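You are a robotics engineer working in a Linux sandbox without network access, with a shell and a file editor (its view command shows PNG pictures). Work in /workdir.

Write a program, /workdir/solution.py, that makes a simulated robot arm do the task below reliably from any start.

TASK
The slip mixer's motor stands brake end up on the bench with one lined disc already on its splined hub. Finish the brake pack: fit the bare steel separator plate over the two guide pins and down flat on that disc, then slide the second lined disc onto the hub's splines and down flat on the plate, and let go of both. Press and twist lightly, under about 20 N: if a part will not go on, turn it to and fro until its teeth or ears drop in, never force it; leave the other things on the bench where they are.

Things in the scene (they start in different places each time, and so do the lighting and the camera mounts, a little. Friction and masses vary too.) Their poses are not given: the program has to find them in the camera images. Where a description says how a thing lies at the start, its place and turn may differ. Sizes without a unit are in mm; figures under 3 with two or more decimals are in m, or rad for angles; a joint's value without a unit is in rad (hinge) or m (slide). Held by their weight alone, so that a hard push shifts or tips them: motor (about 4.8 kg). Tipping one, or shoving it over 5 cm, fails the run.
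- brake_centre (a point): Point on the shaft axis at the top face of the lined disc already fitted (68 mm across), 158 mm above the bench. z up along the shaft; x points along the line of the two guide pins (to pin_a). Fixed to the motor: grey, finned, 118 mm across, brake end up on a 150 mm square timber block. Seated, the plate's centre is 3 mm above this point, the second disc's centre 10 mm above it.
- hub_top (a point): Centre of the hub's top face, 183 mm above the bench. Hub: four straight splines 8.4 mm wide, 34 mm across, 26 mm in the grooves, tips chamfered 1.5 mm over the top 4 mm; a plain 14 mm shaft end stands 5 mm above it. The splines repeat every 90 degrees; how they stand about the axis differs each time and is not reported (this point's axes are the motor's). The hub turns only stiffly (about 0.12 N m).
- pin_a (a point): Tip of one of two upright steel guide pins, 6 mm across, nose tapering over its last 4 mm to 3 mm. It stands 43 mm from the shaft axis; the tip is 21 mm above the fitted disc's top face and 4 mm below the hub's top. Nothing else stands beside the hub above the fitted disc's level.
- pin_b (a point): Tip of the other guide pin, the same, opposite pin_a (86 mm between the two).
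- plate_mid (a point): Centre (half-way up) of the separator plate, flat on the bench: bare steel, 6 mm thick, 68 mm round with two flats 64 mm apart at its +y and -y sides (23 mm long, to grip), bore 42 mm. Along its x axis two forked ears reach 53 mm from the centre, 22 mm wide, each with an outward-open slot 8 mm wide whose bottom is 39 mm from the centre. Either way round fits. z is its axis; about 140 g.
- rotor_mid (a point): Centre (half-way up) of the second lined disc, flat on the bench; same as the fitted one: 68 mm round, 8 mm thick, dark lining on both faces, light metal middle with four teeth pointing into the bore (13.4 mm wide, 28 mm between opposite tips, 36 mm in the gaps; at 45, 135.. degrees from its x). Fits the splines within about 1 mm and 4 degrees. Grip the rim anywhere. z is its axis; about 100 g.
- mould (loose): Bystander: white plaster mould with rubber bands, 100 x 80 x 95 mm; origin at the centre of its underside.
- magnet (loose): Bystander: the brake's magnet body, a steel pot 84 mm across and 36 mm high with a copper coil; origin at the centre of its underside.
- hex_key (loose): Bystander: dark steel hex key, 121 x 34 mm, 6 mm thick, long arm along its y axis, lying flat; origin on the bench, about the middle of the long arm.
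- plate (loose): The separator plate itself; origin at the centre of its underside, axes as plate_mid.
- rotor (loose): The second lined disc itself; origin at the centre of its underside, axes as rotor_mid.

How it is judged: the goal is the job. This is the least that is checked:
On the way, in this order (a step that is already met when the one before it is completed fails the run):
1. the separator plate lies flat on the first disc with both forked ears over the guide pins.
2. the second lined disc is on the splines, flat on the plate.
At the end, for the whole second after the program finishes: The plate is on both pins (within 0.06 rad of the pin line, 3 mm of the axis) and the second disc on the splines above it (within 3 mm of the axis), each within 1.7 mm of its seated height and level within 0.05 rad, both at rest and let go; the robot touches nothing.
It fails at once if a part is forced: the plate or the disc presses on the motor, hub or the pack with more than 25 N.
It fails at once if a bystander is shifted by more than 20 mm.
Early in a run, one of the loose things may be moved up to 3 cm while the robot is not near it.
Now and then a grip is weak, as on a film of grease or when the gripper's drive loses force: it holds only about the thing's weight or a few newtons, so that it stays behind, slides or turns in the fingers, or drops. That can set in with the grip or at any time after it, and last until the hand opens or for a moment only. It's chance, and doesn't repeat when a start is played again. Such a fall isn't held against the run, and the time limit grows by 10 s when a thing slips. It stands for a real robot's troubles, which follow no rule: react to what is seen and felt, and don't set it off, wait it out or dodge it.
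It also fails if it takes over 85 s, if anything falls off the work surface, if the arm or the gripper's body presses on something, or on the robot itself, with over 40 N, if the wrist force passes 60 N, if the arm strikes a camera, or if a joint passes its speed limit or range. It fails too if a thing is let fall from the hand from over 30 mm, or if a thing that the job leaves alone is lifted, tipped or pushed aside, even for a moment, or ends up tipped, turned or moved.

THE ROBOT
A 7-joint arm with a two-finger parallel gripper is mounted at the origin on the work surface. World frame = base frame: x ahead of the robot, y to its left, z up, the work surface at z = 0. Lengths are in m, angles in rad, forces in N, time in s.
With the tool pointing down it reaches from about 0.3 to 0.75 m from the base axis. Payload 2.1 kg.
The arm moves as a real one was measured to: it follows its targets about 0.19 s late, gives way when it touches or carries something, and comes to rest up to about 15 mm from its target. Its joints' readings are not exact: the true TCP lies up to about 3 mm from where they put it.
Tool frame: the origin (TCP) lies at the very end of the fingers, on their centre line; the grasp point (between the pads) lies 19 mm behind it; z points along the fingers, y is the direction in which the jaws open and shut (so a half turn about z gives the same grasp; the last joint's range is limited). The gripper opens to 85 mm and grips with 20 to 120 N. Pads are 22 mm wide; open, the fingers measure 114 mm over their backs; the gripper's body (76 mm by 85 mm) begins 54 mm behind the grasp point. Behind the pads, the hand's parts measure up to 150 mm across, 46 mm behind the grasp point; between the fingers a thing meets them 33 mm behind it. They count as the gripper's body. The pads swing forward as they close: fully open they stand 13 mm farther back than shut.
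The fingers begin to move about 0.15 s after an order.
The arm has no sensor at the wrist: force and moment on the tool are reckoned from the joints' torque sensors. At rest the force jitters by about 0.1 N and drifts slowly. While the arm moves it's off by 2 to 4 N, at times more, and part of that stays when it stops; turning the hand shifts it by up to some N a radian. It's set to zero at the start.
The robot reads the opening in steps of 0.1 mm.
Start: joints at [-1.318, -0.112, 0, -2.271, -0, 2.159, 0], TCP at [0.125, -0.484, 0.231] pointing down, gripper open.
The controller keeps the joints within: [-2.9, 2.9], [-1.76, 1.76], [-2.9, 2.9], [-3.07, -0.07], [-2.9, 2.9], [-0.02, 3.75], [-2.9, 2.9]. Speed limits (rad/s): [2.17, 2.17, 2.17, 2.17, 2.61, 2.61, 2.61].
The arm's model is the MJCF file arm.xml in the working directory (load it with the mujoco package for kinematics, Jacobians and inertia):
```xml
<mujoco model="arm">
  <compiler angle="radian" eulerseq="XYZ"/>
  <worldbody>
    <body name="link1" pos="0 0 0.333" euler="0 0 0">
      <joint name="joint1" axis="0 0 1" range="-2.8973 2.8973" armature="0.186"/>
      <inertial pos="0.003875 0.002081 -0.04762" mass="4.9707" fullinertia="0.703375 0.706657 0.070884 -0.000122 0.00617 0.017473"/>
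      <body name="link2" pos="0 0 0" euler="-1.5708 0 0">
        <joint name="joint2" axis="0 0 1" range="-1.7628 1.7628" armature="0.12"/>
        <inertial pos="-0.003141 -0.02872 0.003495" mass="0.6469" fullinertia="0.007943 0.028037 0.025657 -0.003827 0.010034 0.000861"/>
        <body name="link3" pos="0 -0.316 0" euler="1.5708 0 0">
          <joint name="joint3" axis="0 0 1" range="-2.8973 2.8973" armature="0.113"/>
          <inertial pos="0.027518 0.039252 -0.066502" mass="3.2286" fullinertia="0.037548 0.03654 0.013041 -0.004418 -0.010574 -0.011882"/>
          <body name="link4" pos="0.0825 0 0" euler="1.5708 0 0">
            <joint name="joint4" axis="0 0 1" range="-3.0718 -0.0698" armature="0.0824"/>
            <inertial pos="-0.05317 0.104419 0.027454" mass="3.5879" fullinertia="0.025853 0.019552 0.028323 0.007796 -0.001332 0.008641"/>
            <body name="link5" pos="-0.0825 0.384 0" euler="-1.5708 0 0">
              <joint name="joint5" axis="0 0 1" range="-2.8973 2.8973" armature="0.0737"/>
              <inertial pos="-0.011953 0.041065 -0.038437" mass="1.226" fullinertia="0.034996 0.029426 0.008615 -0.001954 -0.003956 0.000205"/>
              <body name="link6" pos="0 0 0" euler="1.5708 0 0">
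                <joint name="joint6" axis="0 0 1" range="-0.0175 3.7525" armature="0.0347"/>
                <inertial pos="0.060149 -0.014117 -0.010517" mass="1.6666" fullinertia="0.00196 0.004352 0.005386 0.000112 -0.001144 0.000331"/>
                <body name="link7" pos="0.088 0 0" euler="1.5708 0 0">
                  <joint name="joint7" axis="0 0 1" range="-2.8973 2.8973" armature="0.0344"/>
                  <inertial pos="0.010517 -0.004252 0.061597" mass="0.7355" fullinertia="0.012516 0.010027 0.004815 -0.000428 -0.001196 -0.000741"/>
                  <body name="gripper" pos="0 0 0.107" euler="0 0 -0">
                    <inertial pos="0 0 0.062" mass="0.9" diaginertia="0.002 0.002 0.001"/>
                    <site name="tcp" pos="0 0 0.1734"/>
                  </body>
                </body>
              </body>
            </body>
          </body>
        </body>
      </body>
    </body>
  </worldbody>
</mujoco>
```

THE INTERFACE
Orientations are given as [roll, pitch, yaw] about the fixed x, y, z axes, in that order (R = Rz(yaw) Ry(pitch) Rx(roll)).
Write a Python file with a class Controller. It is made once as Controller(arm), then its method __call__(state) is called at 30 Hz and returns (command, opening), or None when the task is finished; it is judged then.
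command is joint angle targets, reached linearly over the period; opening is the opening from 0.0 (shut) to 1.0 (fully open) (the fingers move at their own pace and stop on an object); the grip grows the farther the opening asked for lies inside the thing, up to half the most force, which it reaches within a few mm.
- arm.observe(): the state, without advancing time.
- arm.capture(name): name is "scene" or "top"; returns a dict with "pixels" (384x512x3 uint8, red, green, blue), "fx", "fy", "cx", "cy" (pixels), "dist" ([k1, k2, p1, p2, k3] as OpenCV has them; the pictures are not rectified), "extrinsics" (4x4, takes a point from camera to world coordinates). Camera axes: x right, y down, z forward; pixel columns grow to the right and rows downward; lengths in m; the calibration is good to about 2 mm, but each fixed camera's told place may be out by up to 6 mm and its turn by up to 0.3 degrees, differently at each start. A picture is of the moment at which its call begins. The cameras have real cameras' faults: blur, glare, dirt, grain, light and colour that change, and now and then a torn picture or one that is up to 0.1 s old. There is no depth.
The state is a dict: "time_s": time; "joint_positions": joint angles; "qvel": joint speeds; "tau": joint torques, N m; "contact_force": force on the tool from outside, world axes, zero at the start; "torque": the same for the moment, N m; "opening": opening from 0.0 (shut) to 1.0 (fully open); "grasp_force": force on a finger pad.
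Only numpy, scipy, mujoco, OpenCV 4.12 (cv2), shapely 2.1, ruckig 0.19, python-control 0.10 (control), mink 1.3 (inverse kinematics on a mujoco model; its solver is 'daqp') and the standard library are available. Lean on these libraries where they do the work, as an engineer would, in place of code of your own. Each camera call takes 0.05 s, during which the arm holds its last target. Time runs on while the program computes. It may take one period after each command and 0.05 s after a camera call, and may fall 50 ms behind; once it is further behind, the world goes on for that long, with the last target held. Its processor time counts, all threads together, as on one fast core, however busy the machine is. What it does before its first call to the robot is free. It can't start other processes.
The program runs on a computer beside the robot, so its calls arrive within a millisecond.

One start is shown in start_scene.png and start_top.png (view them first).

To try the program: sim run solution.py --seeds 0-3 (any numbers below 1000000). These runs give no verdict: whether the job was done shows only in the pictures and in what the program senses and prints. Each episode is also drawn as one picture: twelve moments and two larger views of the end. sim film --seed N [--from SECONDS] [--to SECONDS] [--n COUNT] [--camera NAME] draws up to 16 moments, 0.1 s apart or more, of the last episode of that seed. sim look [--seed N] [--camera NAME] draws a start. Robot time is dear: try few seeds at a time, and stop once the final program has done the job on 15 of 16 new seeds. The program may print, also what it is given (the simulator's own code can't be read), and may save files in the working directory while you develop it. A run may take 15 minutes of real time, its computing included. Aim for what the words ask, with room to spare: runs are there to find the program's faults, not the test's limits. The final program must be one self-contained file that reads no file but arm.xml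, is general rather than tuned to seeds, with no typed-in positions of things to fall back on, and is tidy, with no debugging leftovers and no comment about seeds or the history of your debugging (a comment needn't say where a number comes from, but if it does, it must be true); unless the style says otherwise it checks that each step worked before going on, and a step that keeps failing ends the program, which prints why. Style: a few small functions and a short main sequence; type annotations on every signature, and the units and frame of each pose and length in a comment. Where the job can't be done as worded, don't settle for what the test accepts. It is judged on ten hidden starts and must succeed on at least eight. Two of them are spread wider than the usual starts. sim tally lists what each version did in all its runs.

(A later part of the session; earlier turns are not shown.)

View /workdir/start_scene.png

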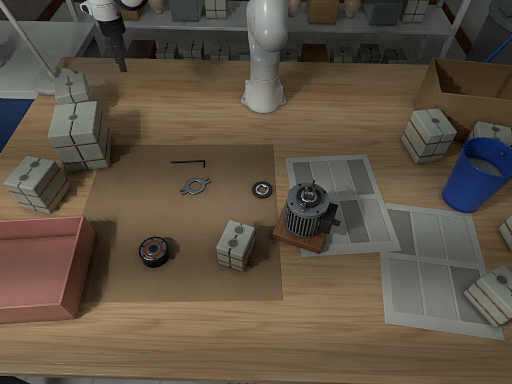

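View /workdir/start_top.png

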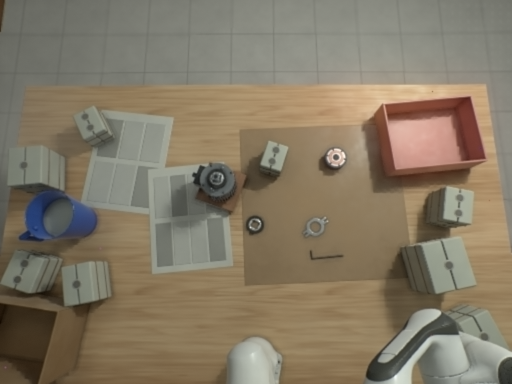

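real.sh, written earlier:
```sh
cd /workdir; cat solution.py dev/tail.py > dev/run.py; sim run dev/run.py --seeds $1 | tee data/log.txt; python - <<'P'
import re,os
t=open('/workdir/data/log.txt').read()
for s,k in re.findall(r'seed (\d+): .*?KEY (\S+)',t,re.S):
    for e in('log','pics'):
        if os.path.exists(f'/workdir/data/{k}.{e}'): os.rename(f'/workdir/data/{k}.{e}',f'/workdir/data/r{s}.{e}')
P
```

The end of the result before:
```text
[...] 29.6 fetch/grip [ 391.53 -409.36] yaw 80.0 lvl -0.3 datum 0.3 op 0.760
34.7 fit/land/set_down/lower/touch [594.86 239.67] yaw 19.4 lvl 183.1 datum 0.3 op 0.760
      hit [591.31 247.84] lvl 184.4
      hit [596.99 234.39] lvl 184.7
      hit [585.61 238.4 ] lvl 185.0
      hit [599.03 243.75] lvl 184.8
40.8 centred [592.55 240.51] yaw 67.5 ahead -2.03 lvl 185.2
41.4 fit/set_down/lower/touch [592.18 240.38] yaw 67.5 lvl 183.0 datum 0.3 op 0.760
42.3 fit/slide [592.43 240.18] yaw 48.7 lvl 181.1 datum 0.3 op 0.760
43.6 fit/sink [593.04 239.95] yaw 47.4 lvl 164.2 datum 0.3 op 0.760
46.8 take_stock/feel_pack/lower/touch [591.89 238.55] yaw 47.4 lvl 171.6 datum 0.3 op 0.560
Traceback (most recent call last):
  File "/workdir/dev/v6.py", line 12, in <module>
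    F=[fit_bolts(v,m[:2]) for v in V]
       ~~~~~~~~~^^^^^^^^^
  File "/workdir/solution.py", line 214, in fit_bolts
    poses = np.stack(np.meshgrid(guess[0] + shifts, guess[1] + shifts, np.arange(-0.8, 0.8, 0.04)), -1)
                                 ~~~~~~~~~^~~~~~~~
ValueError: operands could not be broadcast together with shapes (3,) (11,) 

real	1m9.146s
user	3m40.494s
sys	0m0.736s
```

```bash
cd /workdir && cat -n solution.py | sed -n 1,420p
```

```bash
cd /workdir && cat -n solution.py | sed -n 420,900p
```

```bash
cd /workdir && sim tally; ls pics | tail; cat dev/real.sh
```

```text
     1	"""Finish the brake pack: the separator plate over the pins, then the disc onto the splines.
     2	
     3	The cameras place things to a few mm. The rest is done by touch: the held part's bore is
     4	felt against the shaft end, then the part is pressed lightly and turned until it drops in.
     5	
     6	Units are m, rad, N and s. Poses and points are in the world frame unless marked otherwise.
     7	A hand pose is (x, y, z, yaw) of the TCP pointing down; the jaws open across that yaw.
     8	A flat pose is (x, y, yaw). A level is a height above the bench.
     9	"""
    10	from collections import deque
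    11	from contextlib import suppress
    12	from dataclasses import dataclass
    13	from typing import Any, Callable, Generator
    14	
    15	import cv2
    16	import mink
    17	import mujoco
    18	import numpy as np
    19	import ruckig
    20	from scipy.ndimage import map_coordinates
    21	from scipy.optimize import least_squares, minimize
    22	from scipy.special import expit
    23	
    24	Array = np.ndarray
    25	Steps = Generator[None, None, Any]  # yields once per control period
    26	
    27	# The motor: levels, and radii from its axis (m).
    28	BOLT_LEVEL, BOLT_RADIUS = 0.150, 0.0517  # four dark bolts, at 45 degrees to the pin line
    29	PIN_LEVEL, PIN_RADIUS = 0.179, 0.043
    30	PACK_LEVEL, HUB_LEVEL, SHAFT_LEVEL = 0.158, 0.183, 0.188
    31	CARRY_LEVEL = 0.225  # m, TCP: a held part clears the motor
    32	HOVER_LEVEL = 0.11  # m, TCP: the open fingers clear the loose things
    33	
    34	# Openings (0 shut, 1 open): asked for to grip; sets the fingertips on the pack's rim.
    35	GRIP, FEEL = 0.55, 0.56
    36	
    37	# Speed limits: (m/s, rad/s).
    38	FAST, NEAR, TOUCH = (0.4, 1.0), (0.06, 1.2), (0.02, 0.5)
    39	SEARCH_FORCE, SEAT_FORCE = 5.0, 10.0  # N, downward
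    40	FORCE_LIMIT = 18.0  # N, at which any move is broken off
    41	SEAT_TOLERANCE = 0.003  # m, on a level felt with the hand
    42	DT = 1 / 30  # s
    43	
    44	
    45	class Failed(Exception):
    46	    """A step did not work."""
    47	
    48	
    49	def heading(yaw: float) -> Array:
    50	    """Horizontal unit vector at `yaw`."""
    51	    return np.array([np.cos(yaw), np.sin(yaw)])
    52	
    53	
    54	def turn(yaw: float) -> Array:
    55	    """Matrix whose columns are the x and y axes of a frame turned by `yaw`."""
    56	    return np.column_stack([heading(yaw), heading(yaw + np.pi / 2)])
    57	
    58	
    59	def wrap(angle: Any, period: float) -> Any:
    60	    """The equivalent angle nearest to zero."""
    61	    return (angle + period / 2) % period - period / 2
    62	
    63	
    64	# ---------------------------------------------------------------- the parts
    65	
    66	
    67	def plate_faces(x: Array, y: Array) -> list[Array]:
    68	    """Signed distance (m) to the plate's outline; x, y in its frame, x along the ears."""
    69	    r, x, y = np.hypot(x, y), abs(x), abs(y)
    70	    solid = np.minimum(np.maximum(r - 0.034, y - 0.032), np.maximum(x - 0.053, y - 0.011))
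    71	    holes = np.minimum(r - 0.021, np.maximum(0.039 - x, y - 0.004))
    72	    return [np.maximum(solid, -holes)]
    73	
    74	
    75	def disc_faces(x: Array, y: Array) -> list[Array]:
    76	    """Signed distances (m) to the disc and its metal middle; x, y in its frame, x along a tooth."""
    77	    r, along, across = np.hypot(x, y), np.maximum(abs(x), abs(y)), np.minimum(abs(x), abs(y))
    78	    bore = np.maximum(r - 0.018, -np.maximum(0.014 - along, across - 0.0067))
    79	    return [np.maximum(r - 0.034, -bore), np.maximum(r - 0.0225, -bore)]
    80	
    81	
    82	@dataclass(frozen=True)
    83	class Part:
    84	    """A flat part of the brake pack."""
    85	
    86	    name: str
    87	    faces: Callable[[Array, Array], list[Array]]
    88	    shades: tuple[float, ...]  # each face's step in brightness, relative
    89	    symmetry: float  # rad, turn after which it looks the same
    90	    thickness: float  # m
    91	    seat: float  # m, level of its underside when fitted
    92	    play: float  # m, how far it can move off centre before its bore meets the shaft end
    93	    opening: float  # gripper reading while it is held
    94	    sweep: tuple[float, ...]  # rad from the pin line: hand yaw to centre it at, then to turn it to
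    95	    twist: float  # rad/s, while it is turned
    96	
    97	
    98	PLATE = Part("plate", plate_faces, (1,), np.pi, 0.006, 0.158, 0.014, 0.714, (0.0, 0.1, -0.1), 0.1)
    99	DISC = Part("disc", disc_faces, (-1, 2), np.pi / 2, 0.008, 0.164, 0.007, 0.765, (0.84, -0.84), 0.45)
   100	
   101	
   102	# ---------------------------------------------------------------- seeing
   103	
   104	
   105	def grid(x0: float, x1: float, y0: float, y1: float, step: float) -> Array:
   106	    """Points (x, y) covering a rectangle, as an image with x down the rows."""
   107	    axes = np.arange(x0, x1 + step / 2, step), np.arange(y0, y1 + step / 2, step)
   108	    return np.stack(np.meshgrid(*axes, indexing="ij"), -1)
   109	
   110	
   111	CELL = 0.003  # m, about one pixel
   112	WORKSPACE = grid(0.24, 0.80, -0.55, 0.55, CELL)  # m, all that the hand can reach
   113	STAMP = grid(-0.063, 0.063, -0.063, 0.063, CELL)  # m, about a template's centre
   114	
   115	
   116	class View:
   117	    """The median of a few pictures from one camera, with its calibration."""
   118	
   119	    def __init__(self, shots: list[dict]) -> None:
   120	        shot = shots[0]
   121	        rgb = np.median([s["pixels"] for s in shots], 0).astype(np.float32)
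   122	        log = np.log(cv2.GaussianBlur(rgb, (0, 0), 0.6) + 15)
   123	        self.image = np.dstack([log.mean(-1), 3 * (log[..., 2] - log[..., 0])])  # light, blueness
   124	        self.matrix = np.array([[shot["fx"], 0, shot["cx"]], [0, shot["fy"], shot["cy"]], [0, 0, 1]])
   125	        self.dist = np.asarray(shot["dist"], float)
   126	        self.axes, self.eye = shot["extrinsics"][:3, :3], shot["extrinsics"][:3, 3]  # world, m
   127	
   128	    def project(self, xy: Array, level: Any) -> Array:
   129	        """Pixels (column, row) of the points `xy` at `level`."""
   130	        points = np.stack(np.broadcast_arrays(xy[..., 0], xy[..., 1], level), -1)
   131	        local = (points - self.eye) @ self.axes
   132	        ray = local[..., :2] / local[..., 2:]
   133	        r2 = (ray**2).sum(-1, keepdims=True)
   134	        k1, k2, _, _, k3 = self.dist
   135	        return ray * (1 + r2 * (k1 + r2 * (k2 + r2 * k3))) * self.matrix.diagonal()[:2] + self.matrix[:2, 2]
   136	
   137	    def behind(self, xy: Array, level: float, other: float) -> Array:
   138	        """Points at the `other` level on the same lines of sight as `xy` at `level`."""
   139	        return self.eye[:2] + (xy - self.eye[:2]) * (self.eye[2] - other) / (self.eye[2] - level)
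   140	
   141	    def plan(self, xy: Array, level: Any) -> Array:
   142	        """Light and blueness seen at a 2-D array of points `xy` at `level`."""
   143	        pixels = self.project(xy, level).astype(np.float32)
   144	        return cv2.remap(self.image, pixels, None, cv2.INTER_CUBIC, borderMode=cv2.BORDER_REPLICATE)
   145	
   146	
   147	def correlate(image: Array, pattern: Array, window: Array) -> Array:
   148	    """Normalised correlation of `pattern` with each channel, over all channels' variance."""
   149	    weight = (window / window.sum()).astype(np.float32)
   150	    pattern = pattern - (pattern * weight).sum()
   151	    kernel = (pattern * weight / np.sqrt((pattern**2 * weight).sum())).astype(np.float32)
   152	    channels = cv2.split(image)
   153	    variance = cv2.filter2D(sum(c * c for c in channels), -1, weight)
   154	    variance -= sum(cv2.filter2D(c, -1, weight) ** 2 for c in channels)
   155	    return np.dstack([cv2.filter2D(c, -1, kernel) / np.sqrt(abs(variance) + 4e-4) for c in channels])
   156	
   157	
   158	def peak(score: Array) -> tuple:
   159	    """Index of the highest score."""
   160	    return np.unravel_index(score.argmax(), score.shape)
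   161	
   162	
   163	def match_part(view: View, part: Part, area: Array, motor: Array) -> Array:
   164	    """Rough flat pose of the best likeness of `part` on the bench within `area`."""
   165	    image = view.plan(area, part.thickness)
   166	    yaws = np.arange(0, part.symmetry, np.pi / 10)
   167	    scores = []
   168	    for yaw in yaws:
   169	        faces = part.faces(*np.moveaxis(STAMP @ turn(yaw), -1, 0))
   170	        pattern = sum(shade * expit(-face / 0.0015) for shade, face in zip(part.shades, faces))
   171	        if part is PLATE:  # bare steel may look lighter or darker than the bench
   172	            scores.append(np.linalg.norm(correlate(image, pattern, faces[0] < 0.01), axis=-1))
   173	        else:
   174	            scores.append(correlate(image[..., 0], pattern, faces[0] < 0.01)[..., 0])
   175	    off_motor = np.linalg.norm(view.behind(area, part.thickness, PACK_LEVEL) - motor[:2], axis=-1) > 0.05
   176	    k, i, j = peak(np.array(scores) * off_motor)
   177	    return np.r_[area[i, j], yaws[k]]
   178	
   179	
   180	def fit_part(view: View, part: Part, guess: Array) -> tuple[Array, float]:
   181	    """Refine a flat pose on the bench; also the share of the picture that the part explains."""
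   182	    offsets = grid(-0.066, 0.066, -0.066, 0.066, 0.002)
   183	    near = part.faces(*np.moveaxis(offsets @ turn(guess[2]), -1, 0))[0] < 0.011
   184	    top = guess[:2] + offsets[near]
   185	    seen = view.plan(guess[:2] + offsets, part.thickness)[near]
   186	    foot = view.behind(top, part.thickness, 0.0)
   187	    bench = np.column_stack([np.ones(len(top)), offsets[near]])
   188	
   189	    def unexplained(layers: Array) -> Array:
   190	        return (seen - layers @ np.linalg.lstsq(layers, seen, rcond=None)[0]).ravel()
   191	
   192	    def misfit(pose: Array) -> Array:
   193	        faces = [expit(-f / 0.0014) for f in part.faces(*((top - pose[:2]) @ turn(pose[2])).T)]
   194	        sole = expit(-part.faces(*((foot - pose[:2]) @ turn(pose[2])).T)[0] / 0.0014)
   195	        return unexplained(np.column_stack([bench, np.maximum(sole - faces[0], 0), *faces]))
   196	
   197	    fit = least_squares(misfit, guess, x_scale=[0.001, 0.001, 0.05], ftol=1e-5, max_nfev=25)
   198	    return fit.x, 1 - (fit.fun**2).sum() / (unexplained(bench) ** 2).sum()
   199	
   200	
   201	def fit_bolts(view: View, guess: Array) -> tuple[Array, float]:
   202	    """Flat pose of the motor's bolt square near `guess` (x, y), and the bolts' mean darkness."""
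   203	    light = view.image[..., 0]
   204	    spots = cv2.GaussianBlur(light, (0, 0), 2.0) - light
   205	
   206	    def darkness(pose: Array) -> Array:
   207	        angles = pose[..., 2:] + np.pi / 4 + np.arange(4) * np.pi / 2
   208	        bolts = pose[..., None, :2] + BOLT_RADIUS * np.stack([np.cos(angles), np.sin(angles)], -1)
   209	        rows_columns = np.moveaxis(view.project(bolts, BOLT_LEVEL), -1, 0)[::-1]
   210	        dark = map_coordinates(spots, rows_columns, order=3, prefilter=False)
   211	        return np.sqrt(np.maximum(dark, 0) + 1e-4).mean(-1) ** 2
   212	
   213	    shifts = np.arange(-0.0075, 0.008, 0.0015)
   214	    poses = np.stack(np.meshgrid(guess[0] + shifts, guess[1] + shifts, np.arange(-0.8, 0.8, 0.04)), -1)
   215	    start = poses[peak(darkness(poses))]
   216	    simplex = start + np.vstack([np.zeros(3), np.diag([0.001, 0.001, 0.02])])
   217	    fit = minimize(lambda pose: -darkness(pose), start, method="Nelder-Mead",
   218	                   options={"initial_simplex": simplex, "xatol": 1e-4})
   219	    return fit.x, -fit.fun
   220	
   221	
   222	def pin_evidence(view: View, motor: Array) -> float:
   223	    """How strongly two thin upright lines show where the flat pose `motor` puts the pins."""
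   224	    levels = np.linspace(BOLT_LEVEL, PIN_LEVEL, 12)[:, None]
   225	    total = 0.0
   226	    for side in (1, -1):
   227	        pin = motor[:2] + side * PIN_RADIUS * heading(motor[2])
   228	        sight = pin - view.eye[:2]
   229	        beside = 0.0055 * heading(np.arctan2(sight[1], sight[0]) + np.pi / 2)
   230	        left, middle, right = view.plan(np.array([[pin - beside, pin, pin + beside]]), levels)[..., 0].T
   231	        total += np.mean(np.maximum(abs(2 * middle - left - right) - abs(left - right), 0))
   232	    return total
   233	
   234	
   235	def match_motor(view: View, area: Array) -> Array:
   236	    """Likeness, over `area`, to the fitted disc's dark ring around the light hub."""
   237	    radius = np.linalg.norm(STAMP, axis=-1)
   238	    pattern = 0.9 * expit((0.022 - radius) / 0.0015) + 0.6 * expit((radius - 0.034) / 0.0015)
   239	    return correlate(view.plan(area, PACK_LEVEL)[..., 0], pattern, radius < 0.056)[..., 0]
   240	
   241	
   242	def fit_motor(view: View, near: Array, within: float) -> tuple[Array, float]:
   243	    """As `fit_bolts`, for a motor `within` (m) of the point `near` (x, y)."""
   244	    area = near + grid(-0.11, 0.11, -0.11, 0.11, CELL)
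   245	    return fit_bolts(view, area[peak(match_motor(view, area) * (np.linalg.norm(area - near, axis=-1) < within))])
   246	
   247	
   248	def find_motor(views: list[View]) -> Array:
   249	    """Flat pose of the motor as each view has it, with a common yaw along the pin line."""
   250	    rough = WORKSPACE[peak(sum(cv2.dilate(match_motor(v, WORKSPACE), np.ones((7, 7))) for v in views))]
   251	    fits = [fit_motor(view, rough, 0.025) for view in views]
   252	    poses, weights = np.array([pose for pose, _ in fits]), [dark for _, dark in fits]
   253	    poses[:, 2] = poses[0, 2] + wrap(poses[:, 2] - poses[0, 2], np.pi / 2)
   254	    if np.ptp(poses[:, 2]) > 0.06 or np.ptp(poses[:, :2], axis=0).max() > 0.03:
   255	        raise Failed("the cameras disagree about the motor")
   256	    quarter = max((0.0, np.pi / 2), key=lambda q: sum(pin_evidence(v, p + [0, 0, q]) for v, p in zip(views, poses)))
   257	    poses[:, 2] = np.average(poses[:, 2], weights=weights) + quarter
   258	    return poses
   259	
   260	
   261	def clearest_yaw(views: list[View], centre: Array) -> float:
   262	    """Hand yaw at which the open fingers around `centre` (x, y) keep farthest from other things."""
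   263	    offsets = grid(-0.11, 0.11, -0.11, 0.11, CELL)
   264	    radius = np.linalg.norm(offsets, axis=-1)
   265	    ring = (radius > 0.046) & (radius < 0.11)
   266	    seen = [view.plan(centre + offsets, 0.0)[ring] for view in views]
   267	    clutter = np.mean([np.minimum(np.linalg.norm(s - np.median(s, 0), axis=-1), 0.6) ** 2 for s in seen], 0)
   268	
   269	    def cost(yaw: float) -> float:
   270	        along, across = abs(offsets[ring] @ turn(yaw)).T
   271	        hand = expit((0.03 - along) / 0.008) * expit((0.085 - across) / 0.008)
   272	        return np.average(clutter, weights=hand) + 0.01 * yaw**2
   273	
   274	    return min(np.arange(-np.pi / 2, np.pi / 2, np.pi / 18), key=cost)
   275	
   276	
   277	class Eyes:
   278	    """Both cameras, and each one's offset from their mean for when only one can see."""
   279	
   280	    def __init__(self, arm: Any) -> None:
   281	        self.arm = arm
   282	        self.offsets = np.zeros((2, 3))  # per camera, as flat poses
   283	        self.correction = np.zeros(3)  # flat pose added to their mean, once touch has shown its error
   284	
   285	    def view(self, camera: str, count: int) -> View:
   286	        """A fresh view made of `count` pictures."""
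   287	        return View([self.arm.capture(camera) for _ in range(count)])
   288	
   289	    def look(self, count: int = 3) -> list[View]:
   290	        """A fresh view from each camera."""
   291	        return [self.view("top", count), self.view("scene", count)]
   292	
   293	    def merge(self, poses: Array, good: Array) -> Array:
   294	        """One flat pose from each camera's, of which those marked `good` can be trusted."""
   295	        if good.all():
   296	            self.offsets = poses - poses.mean(0)
   297	        return (poses - self.offsets)[good].mean(0) + self.correction
   298	
   299	    def find(self, part: Part, views: list[View], area: Array, motor: Array) -> tuple[Array, list[View]]:
   300	        """Flat pose of `part` on the bench within `area`, and the views that show it."""
   301	        fits = [fit_part(view, part, match_part(view, part, area, motor)) for view in views]
   302	        poses, shares = np.array([pose for pose, _ in fits]), np.array([share for _, share in fits])
   303	        best = poses[shares.argmax()].copy()
   304	        good = (shares > 0.55) & (np.linalg.norm(poses[:, :2] - best[:2], axis=1) < 0.03)
   305	        if not good.any():
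   306	            raise Failed(f"the {part.name} is not in sight")
   307	        poses[:, 2] = best[2] + wrap(poses[:, 2] - best[2], part.symmetry)
   308	        return self.merge(poses, good), [view for view, ok in zip(views, good) if ok]
   309	
   310	
   311	# ---------------------------------------------------------------- moving
   312	
   313	# The arm's own controller, as fitted to a logged run: springs and dampers at the joints
   314	# (N m/rad, N m s/rad) and at the TCP (x, y, z, then rotations), and dry friction (N m).
   315	JOINT_SPRING, TCP_SPRING = np.diag([40, 30, 50, 25, 35, 25, 10]), np.diag([400] * 3 + [15] * 3)
   316	JOINT_DAMPER, TCP_DAMPER = np.diag([5.8, 7.3, 6, 5.8, 3, 2.8, 1.3]), np.diag([33] * 3 + [2] * 3)
   317	FRICTION = np.array([0.66, 0.79, 0.56, 0.56, 0.63, 0.68, 0.38])
   318	
   319	
   320	def tips_behind(opening: float) -> float:
   321	    """How far (m) the fingertips stand behind the TCP; they swing on a 57.5 mm link."""
   322	    return 0.0575 * (np.cos(0.1) - np.cos(0.8 * opening - 0.1))
   323	
   324	
   325	class Hand:
   326	    """Moves the hand along smooth paths, making up for the arm's lag, sag and friction."""
   327	
   328	    def __init__(self, state: dict) -> None:
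   329	        self.model = mujoco.MjModel.from_xml_path("arm.xml")
   330	        self.actual, self.ik = mink.Configuration(self.model), mink.Configuration(self.model)
   331	        self.ik.update(state["joint_positions"])
   332	        self.tasks = [mink.FrameTask("tcp", "site", 1.0, 1.0), mink.PostureTask(self.model, np.eye(7)[2])]
   333	        self.tasks[1].set_target(np.zeros(7))  # keeps the elbow upright
   334	        self.limits = [mink.ConfigurationLimit(self.model)]
   335	        self.opening = 1.0  # asked for
   336	        self.press = 0.0  # N, downward; while it is on, the height is left free
   337	        self.held = 0.0  # the opening at which a part was gripped; 0 while the hand is empty
   338	        self.datum = 0.0  # m, the fingertips' reckoned height when they last touched the bench
   339	        self.sag = np.zeros(7)  # N m, integral term
   340	        self.forces = deque(maxlen=5)  # N, the last few readings
   341	        self.tare = np.zeros(3)  # N, the reading when last at rest in free air
   342	        self.read(state)
   343	        self.stop()
   344	
   345	    def read(self, state: dict) -> None:
   346	        """Take in the robot's state."""
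   347	        self.state = state
   348	        self.forces.append(state["contact_force"])
   349	        self.load = np.linalg.norm(np.median(self.forces, 0) - self.tare)  # N
   350	        self.actual.update(state["joint_positions"])
   351	        site = self.actual.data.site("tcp")
   352	        self.pose = np.r_[site.xpos, np.arctan2(site.xmat[3], site.xmat[0])]
   353	        self.jacobian = np.zeros((6, 7))
   354	        mujoco.mj_jacSite(self.model, self.actual.data, self.jacobian[:3], self.jacobian[3:], site.id)
   355	        self.velocity = self.jacobian[:3] @ state["qvel"]  # m/s
   356	        self.level = self.pose[2] + tips_behind(state["opening"]) - self.datum  # m, fingertips
   357	
   358	    def joints_for(self, pose: Array) -> Array:
   359	        """Joint angles for a hand pose close to the last one."""
   360	        down = mink.SO3.from_rpy_radians(np.pi, 0.0, pose[3])
   361	        self.tasks[0].set_target(mink.SE3.from_rotation_and_translation(down, pose[:3]))
   362	        for _ in range(2):
   363	            self.ik.integrate_inplace(mink.solve_ik(self.ik, self.tasks, 1.0, "daqp", limits=self.limits), 1.0)
   364	        return self.ik.q
   365	
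   366	    def stop(self) -> None:
   367	        """Give up the path and stay where the hand is."""
   368	        self.goal = self.pose.copy()  # the path's present point
   369	        self.rates = [[0.0] * 4] * 2  # its velocity and acceleration
   370	        self.recent = deque([self.joints_for(self.goal)] * 5, maxlen=5)
   371	        self.lag = np.zeros(6)
   372	
   373	    def pivot(self, ahead: float) -> None:
   374	        """Make poses refer to the point `ahead` (m) of the TCP along the hand's x axis."""
   375	        self.model.site("tcp").pos[0] = ahead
   376	        self.ik.update()
   377	        self.read(self.state)
   378	        self.stop()
   379	
   380	    def command(self) -> Array:
   381	        """Joint targets that make the arm's springs pull with the wanted torque."""
   382	        joints, jacobian, past = self.state["joint_positions"], self.jacobian, self.recent
   383	        keep = np.eye(7)
   384	        if self.press:
   385	            self.goal[2] = self.pose[2]
   386	            keep -= np.outer(np.linalg.pinv(jacobian)[:, 2], jacobian[2])  # removes up-and-down motion
   387	        past.append(self.joints_for(self.goal))
   388	        speed = keep @ (past[4] - past[3]) / DT
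   389	        acceleration = keep @ (past[4] - 2 * past[3] + past[2]) / DT**2
   390	        error = keep @ ((past[0] + past[1]) / 2 - joints)  # against what is due after the delay
   391	        coming = error + 0.09 * keep @ ((past[1] - past[0]) / DT - self.state["qvel"])
   392	        self.lag = jacobian @ error  # m, then rad
   393	        spring = JOINT_SPRING + jacobian.T @ TCP_SPRING @ jacobian
   394	        damper = JOINT_DAMPER + jacobian.T @ TCP_DAMPER @ jacobian
   395	        self.sag += (6.0 if self.press else 2.0) * DT * spring @ np.clip(error, -0.005, 0.005)
   396	        torque = self.actual.get_inertia_matrix() @ acceleration + damper @ speed + 0.9 * spring @ coming
   397	        torque += FRICTION * np.tanh((0.4 * speed + coming) / 0.0005) + self.sag - self.press * jacobian[2]
   398	        return past[4] + np.linalg.solve(spring, torque)
   399	
   400	    def wait(self, seconds: float) -> Steps:
   401	        """Let time pass."""
   402	        for _ in range(round(seconds / DT)):
   403	            yield
   404	
   405	    def lost(self) -> bool:
   406	        """Whether the fingers are closing where the held part should be."""
   407	        return self.state["opening"] < self.held - 0.04 and self.state["grasp_force"] < 5
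   408	
   409	    def check_grip(self) -> None:
   410	        """Fail if the held part is gone."""
   411	        if self.lost():
   412	            self.held = 0.0
   413	            raise Failed("the part slipped out of the fingers")
   414	
   415	    def check_firm(self) -> None:
   416	        """Fail unless the fingers are squeezing something."""
   417	        if self.state["opening"] < GRIP + 0.04 or self.state["grasp_force"] < 20:
   418	            raise Failed("the grip is not firm")
   419	
   420	    def plan(self, target: Array, speed: tuple[float, float]) -> ruckig.Trajectory:
```

```text
   420	    def plan(self, target: Array, speed: tuple[float, float]) -> ruckig.Trajectory:
   421	        """A smooth path on from the present one to a hand pose; straight if it starts at rest."""
   422	        path, trajectory = ruckig.InputParameter(4), ruckig.Trajectory(4)
   423	        path.current_position, path.target_position = self.goal, target
   424	        path.current_velocity, path.current_acceleration = self.rates
   425	        way = abs(target[:3] - self.goal[:3]) + 1e-9
   426	        path.max_velocity = [*(speed[0] * np.maximum(way / np.linalg.norm(way), 0.4)), speed[1]]
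   427	        path.max_acceleration = [1.2 if speed is FAST else 0.25] * 3 + [4.0]
   428	        path.max_jerk = [6.0 if speed is FAST else 3.0] * 3 + [30.0]
   429	        for path.synchronization in (ruckig.Synchronization.Phase, ruckig.Synchronization.No):
   430	            with suppress(ruckig.RuckigError):  # tiny moves cannot always be synchronised
   431	                ruckig.Ruckig(4).calculate(path, trajectory)
   432	                return trajectory
   433	        raise Failed("no path was found")
   434	
   435	    def move(self, pose: Any, speed: tuple[float, float], until: Callable[[], bool] = lambda: False) -> Steps:
   436	        """Go to a hand pose. Returns True at once, still under way, if `until` comes true."""
   437	        trajectory, fast = self.plan(np.array(pose, float), speed), speed is FAST
   438	        limit, time = max(FORCE_LIMIT, self.load + 3), 0.0  # N, s
   439	        while time < trajectory.duration + (0.1 if not fast or self.steady() else 0.5):
   440	            time += DT
   441	            goal, *self.rates = trajectory.at_time(min(time, trajectory.duration))
   442	            self.goal = np.array(goal)
   443	            yield
   444	            if not fast:  # a fast move is not broken off for a lost part
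   445	                self.check_grip()
   446	            if until() and not self.lost():
   447	                return True
   448	            if self.load > limit:
   449	                self.stop()
   450	                raise Failed("the hand ran into something")
   451	        if fast:
   452	            self.tare = np.median(self.forces, 0)
   453	        self.check_grip()
   454	        return False
   455	
   456	    def steady(self) -> bool:
   457	        """Whether the hand is at rest near its goal."""
   458	        return np.linalg.norm(self.velocity) < 0.008 and np.linalg.norm(self.lag[:3]) < 0.0015
   459	
   460	    def rise(self, height: float, speed: tuple[float, float] = FAST) -> Steps:
   461	        """Go straight up or down to `height` (m, TCP); a fast move returns shortly before its end."""
   462	        yield from self.move([*self.goal[:2], height, self.goal[3]], speed,
   463	                             lambda: speed is FAST and abs(self.goal[2] - height) < 0.012)
   464	
   465	    def touch(self, target: Array) -> Steps:
   466	        """Creep to `target` (x, y, z) until stopped. Returns the point reached, or None if nothing was met."""
   467	        direction = (target - self.goal[:3]) / (np.linalg.norm(target - self.goal[:3]) + 1e-9)
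   468	        points, speeds, pushes = [], [], []
   469	
   470	        def blocked() -> bool:
   471	            points.append(self.pose[:3])
   472	            speeds.append(self.velocity @ direction)
   473	            pushes.append(-self.state["contact_force"] @ direction)
   474	            behind = self.lag[:3] @ direction
   475	            if speeds[-1] > 0.15 * TOUCH[0] or pushes[-1] < min(pushes) + 1.5:
   476	                return behind > 0.0035
   477	            return behind > (0.0008 if max(speeds) > 0.7 * TOUCH[0] else 0.002)
   478	
   479	        if not (yield from self.move([*target, self.goal[3]], TOUCH, blocked)):
   480	            return None
   481	        self.stop()
   482	        return max(points, key=lambda point: point @ direction)
   483	
   484	    def lower(self, level: float) -> Steps:
   485	        """Creep down until stopped, the fingertips no farther than `level`. True if stopped."""
   486	        return (yield from self.touch(self.goal[:3] - [0, 0, max(self.level - level, 0.0)])) is not None
   487	
   488	    def grip(self, part: Part, give: float = 0.0) -> Steps:
   489	        """Close gently on `part`, keeping the fingertips at their level.
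   490	
   491	        `give` is the share of any sideways push that the hand goes along with in each period.
   492	        """
   493	        tips = self.goal[2] + tips_behind(1.0) + 0.0003  # m, a hair above what they may stand on
   494	        for self.opening in [*np.linspace(1.0, part.opening - 0.04, 18), *[GRIP] * 12]:
   495	            self.goal[:2] += give * (self.pose - self.goal)[:2]
   496	            self.goal[2] = tips - tips_behind(max(self.opening, part.opening))
   497	            yield
   498	        self.check_firm()
   499	        self.held = self.state["opening"]
   500	
   501	    def release(self) -> Steps:
   502	        """Stop pressing and open the fingers."""
   503	        self.held, self.press, self.opening = 0.0, 0.0, 1.0
   504	        yield from self.wait(0.45)
   505	        self.pivot(0.0)
   506	
   507	
   508	# ---------------------------------------------------------------- the job
   509	
   510	
   511	class Job:
   512	    """The steps of the assembly."""
   513	
   514	    def __init__(self, hand: Hand, eyes: Eyes) -> None:
   515	        self.hand, self.eyes, self.home = hand, eyes, hand.pose.copy()
   516	        views = eyes.look(5)
   517	        poses = find_motor(views)
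   518	        self.motor = eyes.merge(poses, np.ones(2, bool))  # flat pose, as seen
   519	        self.bolts = fit_bolts(views[1], poses[1, :2])  # how the scene camera has the motor
   520	        self.depth = heading(np.arctan2(*(self.motor[:2] - views[1].eye[:2])[::-1]))  # away from that camera
   521	        self.axis = self.motor[:2].copy()  # (x, y), refined by touch
   522	        self.pin_yaw = wrap(self.motor[2], np.pi)  # rad
   523	        self.centred: Array | None = None  # flat TCP pose at which a part was last on the axis
   524	        self.source = self.home  # hand pose at the last pick from the bench
   525	        self.teeth = 0.0  # rad, the held part's yaw in the hand
   526	
   527	    def pick_yaw(self, xy: Array, yaw: float) -> float:
   528	        """Of the hand yaws a half turn apart, the one nearest the pin line that the last joint allows.
   529	
   530	        The less a part is turned on its way, the more of the cameras' error cancels.
   531	        """
   532	        bearing = np.arctan2(xy[1], xy[0])
   533	        nearest = self.pin_yaw + wrap(yaw - self.pin_yaw, np.pi)
   534	        return nearest if abs(nearest - bearing) < 2.4 else bearing + wrap(yaw - bearing, np.pi)
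   535	
   536	    def travel(self, pose: Any) -> Steps:
   537	        """Go up, across above everything, and down to a hand pose."""
   538	        hand = self.hand
   539	        if np.linalg.norm(hand.goal[:2] - pose[:2]) > 0.03:
   540	            yield from hand.rise(CARRY_LEVEL)
   541	            yield from hand.move([*pose[:2], CARRY_LEVEL, pose[3]], FAST,
   542	                                 lambda: np.linalg.norm(hand.goal[:2] - pose[:2]) < 0.02)
   543	        yield from hand.move(pose, FAST)
   544	
   545	    def sight(self, part: Part) -> Steps:
   546	        """Flat pose of `part` on the bench and the views showing it; backs off if the arm hides it."""
   547	        for next_pose in (self.home, np.r_[self.axis, CARRY_LEVEL, self.pin_yaw]):
   548	            try:
   549	                return self.eyes.find(part, self.eyes.look(), WORKSPACE, self.motor)
   550	            except Failed:
   551	                yield from self.travel(next_pose)
   552	        raise Failed(f"the {part.name} is not on the bench")  # the hand is left where it can feel for it
   553	
   554	    def approach(self, part: Part) -> Steps:
   555	        """Hover over `part` and look again. Returns its flat pose."""
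   556	        pose, views = yield from self.sight(part)
   557	        jaws = clearest_yaw(views, pose[:2])  # rad, for a part that can be gripped anywhere
   558	        for _ in range(2):
   559	            yaw = self.pick_yaw(pose[:2], pose[2] if part is PLATE else jaws)
   560	            away = self.motor[:2] - pose[:2]
   561	            if np.linalg.norm(away) < 0.065 + abs(away @ turn(yaw)) @ [0.03, 0.075] / np.linalg.norm(away):
   562	                raise Failed(f"the {part.name} lies too close to the motor to be gripped")
   563	            yield from self.travel(np.r_[pose[:2], HOVER_LEVEL, yaw])
   564	            area = pose[:2] + grid(-0.11, 0.11, -0.11, 0.11, CELL)
   565	            try:
   566	                again, _ = self.eyes.find(part, self.eyes.look(), area, self.motor)
   567	            except Failed:  # only the top camera could see it, and the arm is in its way
   568	                break
   569	            turned = abs(wrap(again[2] - pose[2], part.symmetry)) > (0.05 if part is PLATE else 0.25)
   570	            if np.linalg.norm(again[:2] - pose[:2]) < 0.003 and not turned:
   571	                break
   572	            print(f"the {part.name} has moved")
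   573	            pose = again
   574	        return pose
   575	
   576	    def fetch(self, part: Part) -> Steps:
   577	        """Pick `part` off the bench, with the fingertips level with its underside."""
   578	        hand = self.hand
   579	        pose = yield from self.approach(part)
   580	        yaw = hand.goal[3]
   581	        for aside in (0.0, 0.005, -0.005):  # m along the jaws, if a finger comes down on the part
   582	            yield from hand.move([*(pose[:2] + aside * heading(yaw + np.pi / 2)), 0.001, yaw], FAST)
   583	            if not (yield from hand.lower(-0.01)):
   584	                raise Failed("the bench was not felt")
   585	            if hand.level < part.thickness - 0.0015:
   586	                break
   587	            yield from hand.rise(0.001, NEAR)
   588	        yield from hand.grip(part)
   589	        if abs(hand.state["opening"] - part.opening) > 0.035:
   590	            yield from hand.release()
   591	            raise Failed(f"the {part.name} is gripped askew")
   592	        hand.datum += hand.level
   593	        self.source, self.teeth = hand.pose.copy(), wrap(pose[2] - hand.pose[3], part.symmetry)
   594	        yield from hand.rise(hand.pose[2] + 0.012, NEAR)
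   595	        hand.check_firm()
   596	
   597	    def put_back(self) -> Steps:
   598	        """Lift the held part off the motor and set it down where it was picked up."""
   599	        hand = self.hand
   600	        hand.press = 0.0
   601	        if np.linalg.norm(hand.pose[:2] - self.axis) < 0.03:
   602	            yield from hand.rise(max(hand.pose[2], SHAFT_LEVEL), NEAR)
   603	        if np.linalg.norm(hand.pose[:3] - self.source[:3]) > 0.02:
   604	            yield from self.travel(self.source + [0, 0, 0.055, 0])
   605	        yield from hand.lower(-0.01)
   606	
   607	    def regrip(self, part: Part, top: float) -> Steps:
   608	        """Grip `part`, caught on the motor with its top at level `top`, deep enough for any tilt."""
   609	        hand = self.hand
   610	        yield from hand.release()
   611	        yield from hand.move([*hand.goal[:3], self.pin_yaw], NEAR)
   612	        yield from hand.lower(min(DISC.seat + 0.002, top - part.thickness))
   613	        yield from hand.grip(part, give=0.15)
   614	
   615	    def slide(self, part: Part, xy: Array, yaw: float) -> Steps:
   616	        """Press `part` lightly while taking it to `xy` and `yaw`. True as soon as it drops."""
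   617	        hand, rest, sag = self.hand, self.hand.level, self.hand.sag.copy()
   618	
   619	        def dropped() -> bool:
   620	            return hand.level < rest - 0.0022
   621	
   622	        def dropped_or_binding() -> bool:
   623	            return dropped() or hand.load > 13 or abs(hand.lag[5]) > 0.004 + 0.06 * part.twist
   624	
   625	        hand.press = SEARCH_FORCE
   626	        yield from hand.move([*xy, hand.goal[2], yaw], (TOUCH[0], part.twist), dropped_or_binding)
   627	        hand.press, hand.sag = 0.0, sag  # what it took to overcome the rubbing is not needed now
   628	        hand.stop()
   629	        return dropped()
   630	
   631	    def sink(self, part: Part) -> Steps:
   632	        """Press `part` down as far as it goes, giving way sideways. True if it reaches its seat."""
   633	        hand, levels = self.hand, deque([np.inf], maxlen=15)
   634	        hand.press = SEARCH_FORCE
   635	        while levels[0] - hand.level > 0.0004 and hand.level > part.seat - 0.005:
   636	            levels.append(hand.level)
   637	            hand.press = np.clip(hand.press + 22 * (TOUCH[0] + hand.velocity[2]), 1.0, SEAT_FORCE)
   638	            hand.goal += 0.1 * (hand.pose - hand.goal)
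   639	            yield
   640	            hand.check_grip()
   641	        hand.press = 0.0
   642	        hand.stop()
   643	        return hand.level < part.seat + SEAT_TOLERANCE
   644	
   645	    def set_down(self, part: Part) -> Steps:
   646	        """Lower `part` until it rests, and press it on if it is past the hub's top. True if seated."""
   647	        yield from self.hand.lower(part.seat - 0.005)
   648	        return self.hand.level < HUB_LEVEL - 0.002 and (yield from self.sink(part))
   649	
   650	    def recheck_motor(self) -> Steps:
   651	        """Stop just behind the motor, clear of the scene camera's view of it, and see if it has moved."""
   652	        yield from self.travel(np.r_[self.motor[:2] + 0.075 * self.depth, CARRY_LEVEL, self.pin_yaw])
   653	        before, darkness_before = self.bolts
   654	        pose, darkness = fit_motor(self.eyes.view("scene", 5), before[:2], 0.04)
   655	        shift = np.r_[pose[:2] - before[:2], wrap(pose[2] - before[2], np.pi / 2)]
   656	        if darkness > 0.4 * darkness_before and (np.linalg.norm(shift[:2]) > 0.002 or abs(shift[2]) > 0.02):
   657	            print("the motor has moved")
   658	            self.bolts, self.centred = (pose, darkness_before), None
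   659	            self.motor, self.axis, self.pin_yaw = self.motor + shift, self.axis + shift[:2], self.pin_yaw + shift[2]
   660	
   661	    def land(self, part: Part) -> Steps:
   662	        """Bring `part` down around the shaft end. True if it goes straight to its seat."""
   663	        hand = self.hand
   664	        above = SHAFT_LEVEL + 0.007 + hand.datum - tips_behind(part.opening)
   665	        if part is PLATE:
   666	            yield from self.recheck_motor()
   667	        yield from self.travel(np.r_[self.axis, above, self.pin_yaw])
   668	        hand.check_firm()
   669	        if (yield from self.set_down(part)):
   670	            return True
   671	        if hand.level < SHAFT_LEVEL - 0.002:
   672	            return False
   673	        for angle in self.pin_yaw + np.arange(5) * np.pi / 2:  # it is on top of the shaft, or has slid
   674	            if (yield from self.slide(part, self.axis + 0.009 * heading(angle), self.pin_yaw)):
   675	                return (yield from self.set_down(part))
   676	        raise Failed(f"the {part.name} will not pass the shaft end")
   677	
   678	    def halve(self, direction: Array, reach: float) -> Steps:
   679	        """Feel for a stop within `reach` (m) either way along `direction`, and go midway.
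   680	
   681	        Returns the distance (m) between the stops.
   682	        """
   683	        hand, start, stops = self.hand, self.hand.goal.copy(), []
   684	        for side in (1, -1):
   685	            stop = yield from hand.touch(np.r_[hand.goal[:2] + side * reach * direction, start[2]])
   686	            if stop is None:
   687	                yield from hand.touch(start[:3])
   688	                raise Failed("the part meets nothing sideways")
   689	            stops.append((stop[:2] - start[:2]) @ direction)
   690	        yield from hand.move(start + np.r_[np.mean(stops) * direction, 0.0, 0.0], NEAR)
   691	        return stops[0] - stops[1]
   692	
   693	    def centre(self, part: Part) -> Steps:
   694	        """Feel the shaft end from four sides with the bore, and stop midway."""
   695	        for direction in turn(self.hand.goal[3] + self.teeth).T:
   696	            span = yield from self.halve(direction, 2 * part.play + 0.005)
   697	        if part is DISC and abs(span - 2 * part.play) > 0.003:
   698	            raise Failed("the disc has shifted in the fingers")
   699	        self.note_centred()
   700	
   701	    def note_centred(self) -> None:
   702	        """Place the axis from the hand's pose with a part centred on it.
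   703	
   704	        The jaws centre a part only along their own line, so the axis lies somewhere on the
   705	        hand's x axis. Two such lines at different yaws cross on it.
   706	        """
   707	        hand, ahead = self.hand, 0.0
   708	        x_axis = heading(hand.goal[3])
   709	        tcp = hand.goal[:2] - hand.model.site("tcp").pos[0] * x_axis
   710	        if self.centred is not None and abs(np.sin(hand.goal[3] - self.centred[2])) > 0.5:
   711	            ahead = np.linalg.solve(np.column_stack([x_axis, heading(self.centred[2])]), self.centred[:2] - tcp)[0]
   712	        ahead = np.clip(ahead, -0.015, 0.015)  # m; the pads hold nothing farther out
   713	        self.centred, self.axis = np.r_[tcp, hand.goal[3]], tcp + ahead * x_axis
   714	        hand.pivot(ahead)
   715	
   716	    def calibrate(self) -> None:
   717	        """Correct the cameras by where the plate was felt to be centred.
   718	
   719	        Their error shifts the motor, and also the plate along the pads when it is picked up.
   720	        """
   721	        if self.centred is None:
   722	            return
   723	        carried = np.outer(heading(self.centred[2]), heading(self.source[3]))  # error to shift in the hand
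   724	        effect = np.eye(2) - carried
   725	        error = np.linalg.solve(effect.T @ effect + 0.2 * np.eye(2), effect.T @ (self.centred[:2] - self.motor[:2]))
   726	        if np.linalg.norm(error) < 0.012:  # m; more than this is not the cameras' doing
   727	            self.eyes.correction[:2] = error
   728	            self.axis = self.centred[:2] + carried @ error
   729	
   730	    def fit(self, part: Part) -> Steps:
   731	        """Work the held part down onto its seat."""
   732	        hand, height = self.hand, 0.0
   733	        if (yield from self.land(part)):
   734	            if part is PLATE:  # the middle of its play on the pins places the axis for the disc
   735	                yield from hand.rise(hand.pose[2] + 0.002, NEAR)
   736	                yield from self.halve(heading(hand.goal[3] + np.pi / 2), 0.007)
   737	                self.note_centred()
   738	                yield from self.sink(part)
   739	            return
   740	        for side in (1, -1, 1, -1):
   741	            if hand.level < HUB_LEVEL - 0.008:
   742	                raise Failed(f"the {part.name} sticks part way down")
   743	            first, *others = self.pin_yaw + side * np.array(part.sweep)
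   744	            height = max(height, hand.pose[2] + 0.0018)  # m, TCP: just clear of what it rested on
   745	            yield from hand.rise(height, NEAR)
   746	            yield from hand.move([*hand.goal[:3], first], NEAR)
   747	            yield from self.centre(part)
   748	            yield from hand.move([*self.axis, height, first], NEAR)
   749	            if (yield from self.set_down(part)):
   750	                return
   751	            for yaw in others:
   752	                while (yield from self.slide(part, self.axis, yaw)):
   753	                    if (yield from self.sink(part)):
   754	                        return
   755	        raise Failed(f"the {part.name} will not drop in")
   756	
   757	    def feel_pack(self, part: Part) -> Steps:
   758	        """Level of the top of the pack, felt with the fingertips on either side of the hub."""
   759	        hand = self.hand
   760	        clear = SHAFT_LEVEL + 0.012 + hand.datum - tips_behind(FEEL)
   761	        yield from hand.rise(clear)
   762	        hand.opening = FEEL
   763	        yield from hand.move([*self.axis, clear, hand.goal[3]], FAST)
   764	        yield from hand.wait(0.2)
   765	        yield from hand.lower(part.seat - 0.005)
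   766	        top = hand.level
   767	        yield from hand.rise(hand.pose[2] + 0.004, NEAR)
   768	        return top
   769	
   770	    def take_stock(self, part: Part) -> Steps:
   771	        """Let go. True if `part` is seated; if it is held or caught instead, return it to the bench."""
   772	        hand = self.hand
   773	        for _ in range(5):
   774	            try:
   775	                if hand.held:
   776	                    yield from self.put_back()
   777	                yield from hand.release()
   778	                excess = -np.inf  # m, of the pack's height over that with `part` seated
   779	                if np.linalg.norm(hand.pose[:2] - self.axis) < 0.06:
   780	                    top = yield from self.feel_pack(part)
   781	                    excess = top - part.seat - part.thickness
   782	                    print(f"the pack's top is {excess * 1000:+.1f} mm from that of a seated {part.name}")
   783	                if excess < SEAT_TOLERANCE:
   784	                    hand.opening = 1.0
   785	                    height = CARRY_LEVEL if hand.pose[2] > HOVER_LEVEL else HOVER_LEVEL
   786	                    yield from hand.move([*hand.goal[:2], height, hand.goal[3]], FAST)
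   787	                    return excess > -0.65 * part.thickness
   788	                yield from self.regrip(part, top)
   789	            except Failed as why:
   790	                print(why)
   791	        raise Failed(f"the {part.name} cannot be got back to the bench")
   792	
   793	    def install(self, part: Part) -> Steps:
   794	        """Fetch and fit `part`, starting over until it is felt to be seated."""
   795	        for _ in range(4):
   796	            try:
   797	                yield from self.fetch(part)
   798	                yield from self.fit(part)
   799	                self.hand.held = 0.0
   800	            except Failed as why:
   801	                print(why)
   802	            if (yield from self.take_stock(part)):
   803	                return
   804	        raise Failed(f"the {part.name} could not be fitted")
   805	
   806	
   807	class Controller:
   808	    """Runs the job, one control period per call."""
   809	
   810	    def __init__(self, arm: Any) -> None:
   811	        self.eyes, self.hand = Eyes(arm), Hand(arm.observe())
   812	        self.steps = self.main()
   813	
   814	    def main(self) -> Steps:
   815	        """The whole job."""
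   816	        job = Job(self.hand, self.eyes)
   817	        yield from job.install(PLATE)
   818	        job.calibrate()
   819	        yield from job.install(DISC)
   820	        print("the brake pack is complete")
   821	
   822	    def __call__(self, state: dict) -> tuple[Array, float] | None:
   823	        self.hand.read(state)
   824	        try:
   825	            next(self.steps)
   826	        except StopIteration:
   827	            return None
   828	        except Failed as why:
   829	            print(f"giving up: {why}")
   830	            return None
   831	        return self.hand.command(), float(self.hand.opening)
```

```text
version 1, dev/grab.py: 1 runs, on seeds 0; peak wrist force 0 N, highest fall 0 mm, largest shift of a thing to be left alone 0 mm
version 2, dev/grab.py: 19 runs, on seeds 1-19; peak wrist force 0 N, highest fall 0 mm, largest shift of a thing to be left alone 0 mm
version 3, dev/exp1.py: 1 runs, on seeds 0; peak wrist force 18 N, highest fall 0 mm, largest shift of a thing to be left alone 0 mm
version 4, dev/run.py: 1 runs, on seeds 0; peak wrist force 16 N, highest fall 0 mm, largest shift of a thing to be left alone 0 mm
version 5, dev/run.py: 4 runs, on seeds 1-4; peak wrist force 10 N, highest fall 0 mm, largest shift of a thing to be left alone 0 mm
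version 6, dev/run.py: 4 runs, on seeds 2,5-7; peak wrist force 9 N, highest fall 1 mm, largest shift of a thing to be left alone 0 mm
version 7, dev/run.py: 4 runs, on seeds 2,5,8-9; peak wrist force 10 N, highest fall 0 mm, largest shift of a thing to be left alone 0 mm
The program as it stands hasn't run.
film_34_2.png
film_34_5.png
film_34_8.png
film_34_9.png
look_1.png
look_2.png
look_3.png
look_4.png
part_0_2.png
part_1_5.png
cd /workdir; cat solution.py dev/tail.py > dev/run.py; sim run dev/run.py --seeds $1 | tee data/log.txt; python - <<'P'
import re,os
t=open('/workdir/data/log.txt').read()
for s,k in re.findall(r'seed (\d+): .*?KEY (\S+)',t,re.S):
    for e in('log','pics'):
        if os.path.exists(f'/workdir/data/{k}.{e}'): os.rename(f'/workdir/data/{k}.{e}',f'/workdir/data/r{s}.{e}')
P
```

View /workdir/pics/film_34_9.png

```bash
cd /workdir && cat dev/tail.py; cat data/log.txt; awk 'length>120' solution.py; python -m pyflakes solution.py 2>&1 | head
```

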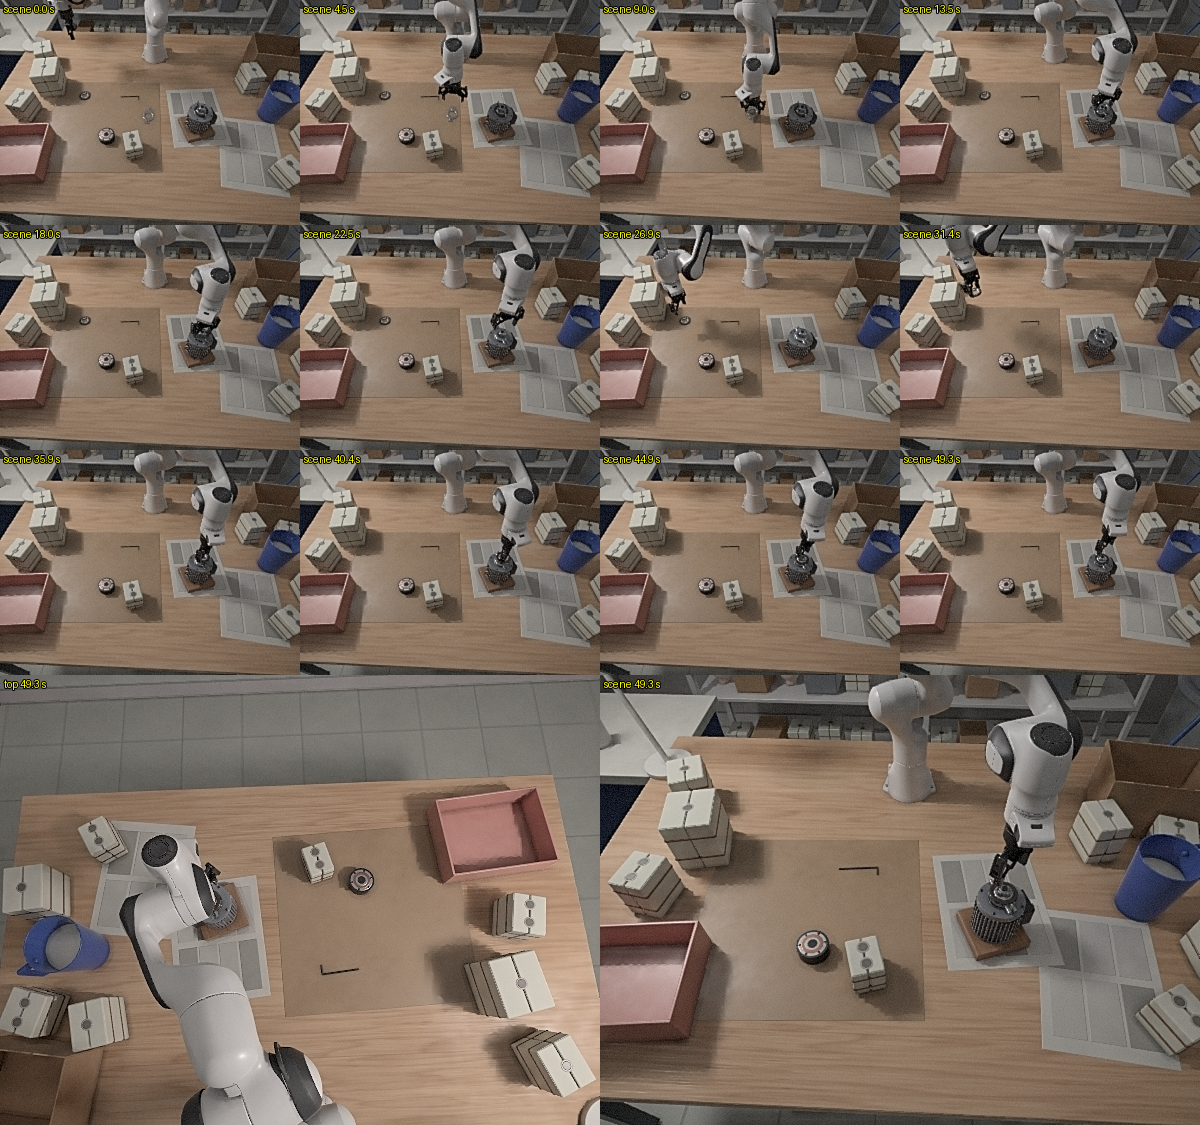

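```text


import pickle as _pk
_Base=Controller
def _stack(g):
    o=[]
    while g is not None and hasattr(g,'gi_code'): o.append(g.gi_code.co_name); g=g.gi_yieldfrom
    return '/'.join(x for x in o[2:] if x not in('wait','move'))
class _Arm:
    def __init__(s,a): s.a=a; s.pics=[]
    def observe(s): return s.a.observe()
    def capture(s,n): c=s.a.capture(n); s.pics.append((n,c)); return c
class Controller(_Base):
    def __init__(s,arm): s.A=_Arm(arm); super().__init__(s.A); s.log=[]; s.key=None
    def __call__(s,st):
        o=super().__call__(st); h=s.hand
        if s.key is None: s.key=f"k{s.A.pics[0][1]['extrinsics'][0,3]:.6f}"; print('KEY',s.key)
        R=h.actual.data.site('tcp').xmat
        s.log.append(dict(st,pose=h.pose,goal=h.goal.copy(),lag=h.lag[:3],yawlag=h.lag[5],level=h.level,tag=_stack(s.steps),press=h.press,datum=h.datum,tilt=np.degrees([R[2],R[5]]),cmd=None if o is None else o[0],ahead=h.model.site('tcp').pos[0]))
        if o is None or len(s.log)%150==0: _pk.dump(s.log,open(f'/workdir/data/{s.key}.log','wb'))
        if o is None: _pk.dump(s.A.pics,open(f'/workdir/data/{s.key}.pics','wb'))
        return o
seed 2: ran (56.38 s, 0.27 s of it while the program computed)
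  peaks (forces smoothed over 0.04 s; joint_speed as a share of its limit): {'wrist_N': 7.73, 'joint_speed': 0.49}
  printed:
    KEY k0.333317
    the motor has moved
    the pack's top is -0.6 mm from that of a seated plate
    the pack's top is -0.7 mm from that of a seated disc
    the brake pack is complete
seed 5: ran (46.31 s, 0.46 s of it while the program computed)
  peaks (forces smoothed over 0.04 s; joint_speed as a share of its limit): {'wrist_N': 9.48, 'joint_speed': 0.48}
  printed:
    KEY k0.331841
    the motor has moved
    the pack's top is -0.8 mm from that of a seated plate
    the pack's top is -0.8 mm from that of a seated disc
    the brake pack is complete
seed 8: ran (48.77 s, 0.38 s of it while the program computed)
  peaks (forces smoothed over 0.04 s; joint_speed as a share of its limit): {'wrist_N': 8.64, 'joint_speed': 0.46}
  printed:
    KEY k0.353841
    the plate has moved
    the pack's top is -0.6 mm from that of a seated plate
    the pack's top is -0.6 mm from that of a seated disc
    the brake pack is complete
seed 9: ran (49.32 s, 0.2 s of it while the program computed)
  peaks (forces smoothed over 0.04 s; joint_speed as a share of its limit): {'wrist_N': 9.93, 'joint_speed': 0.55}
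  printed:
    KEY k0.332254
    the plate has moved
    the pack's top is -0.8 mm from that of a seated plate
    the pack's top is -0.4 mm from that of a seated disc
    the brake pack is complete
seed 2 drawn, picture: /workdir/pics/film_34_2.png
seed 5 drawn, picture: /workdir/pics/film_34_5.png
seed 8 drawn, picture: /workdir/pics/film_34_8.png
seed 9 drawn, picture: /workdir/pics/film_34_9.png
4 run
```

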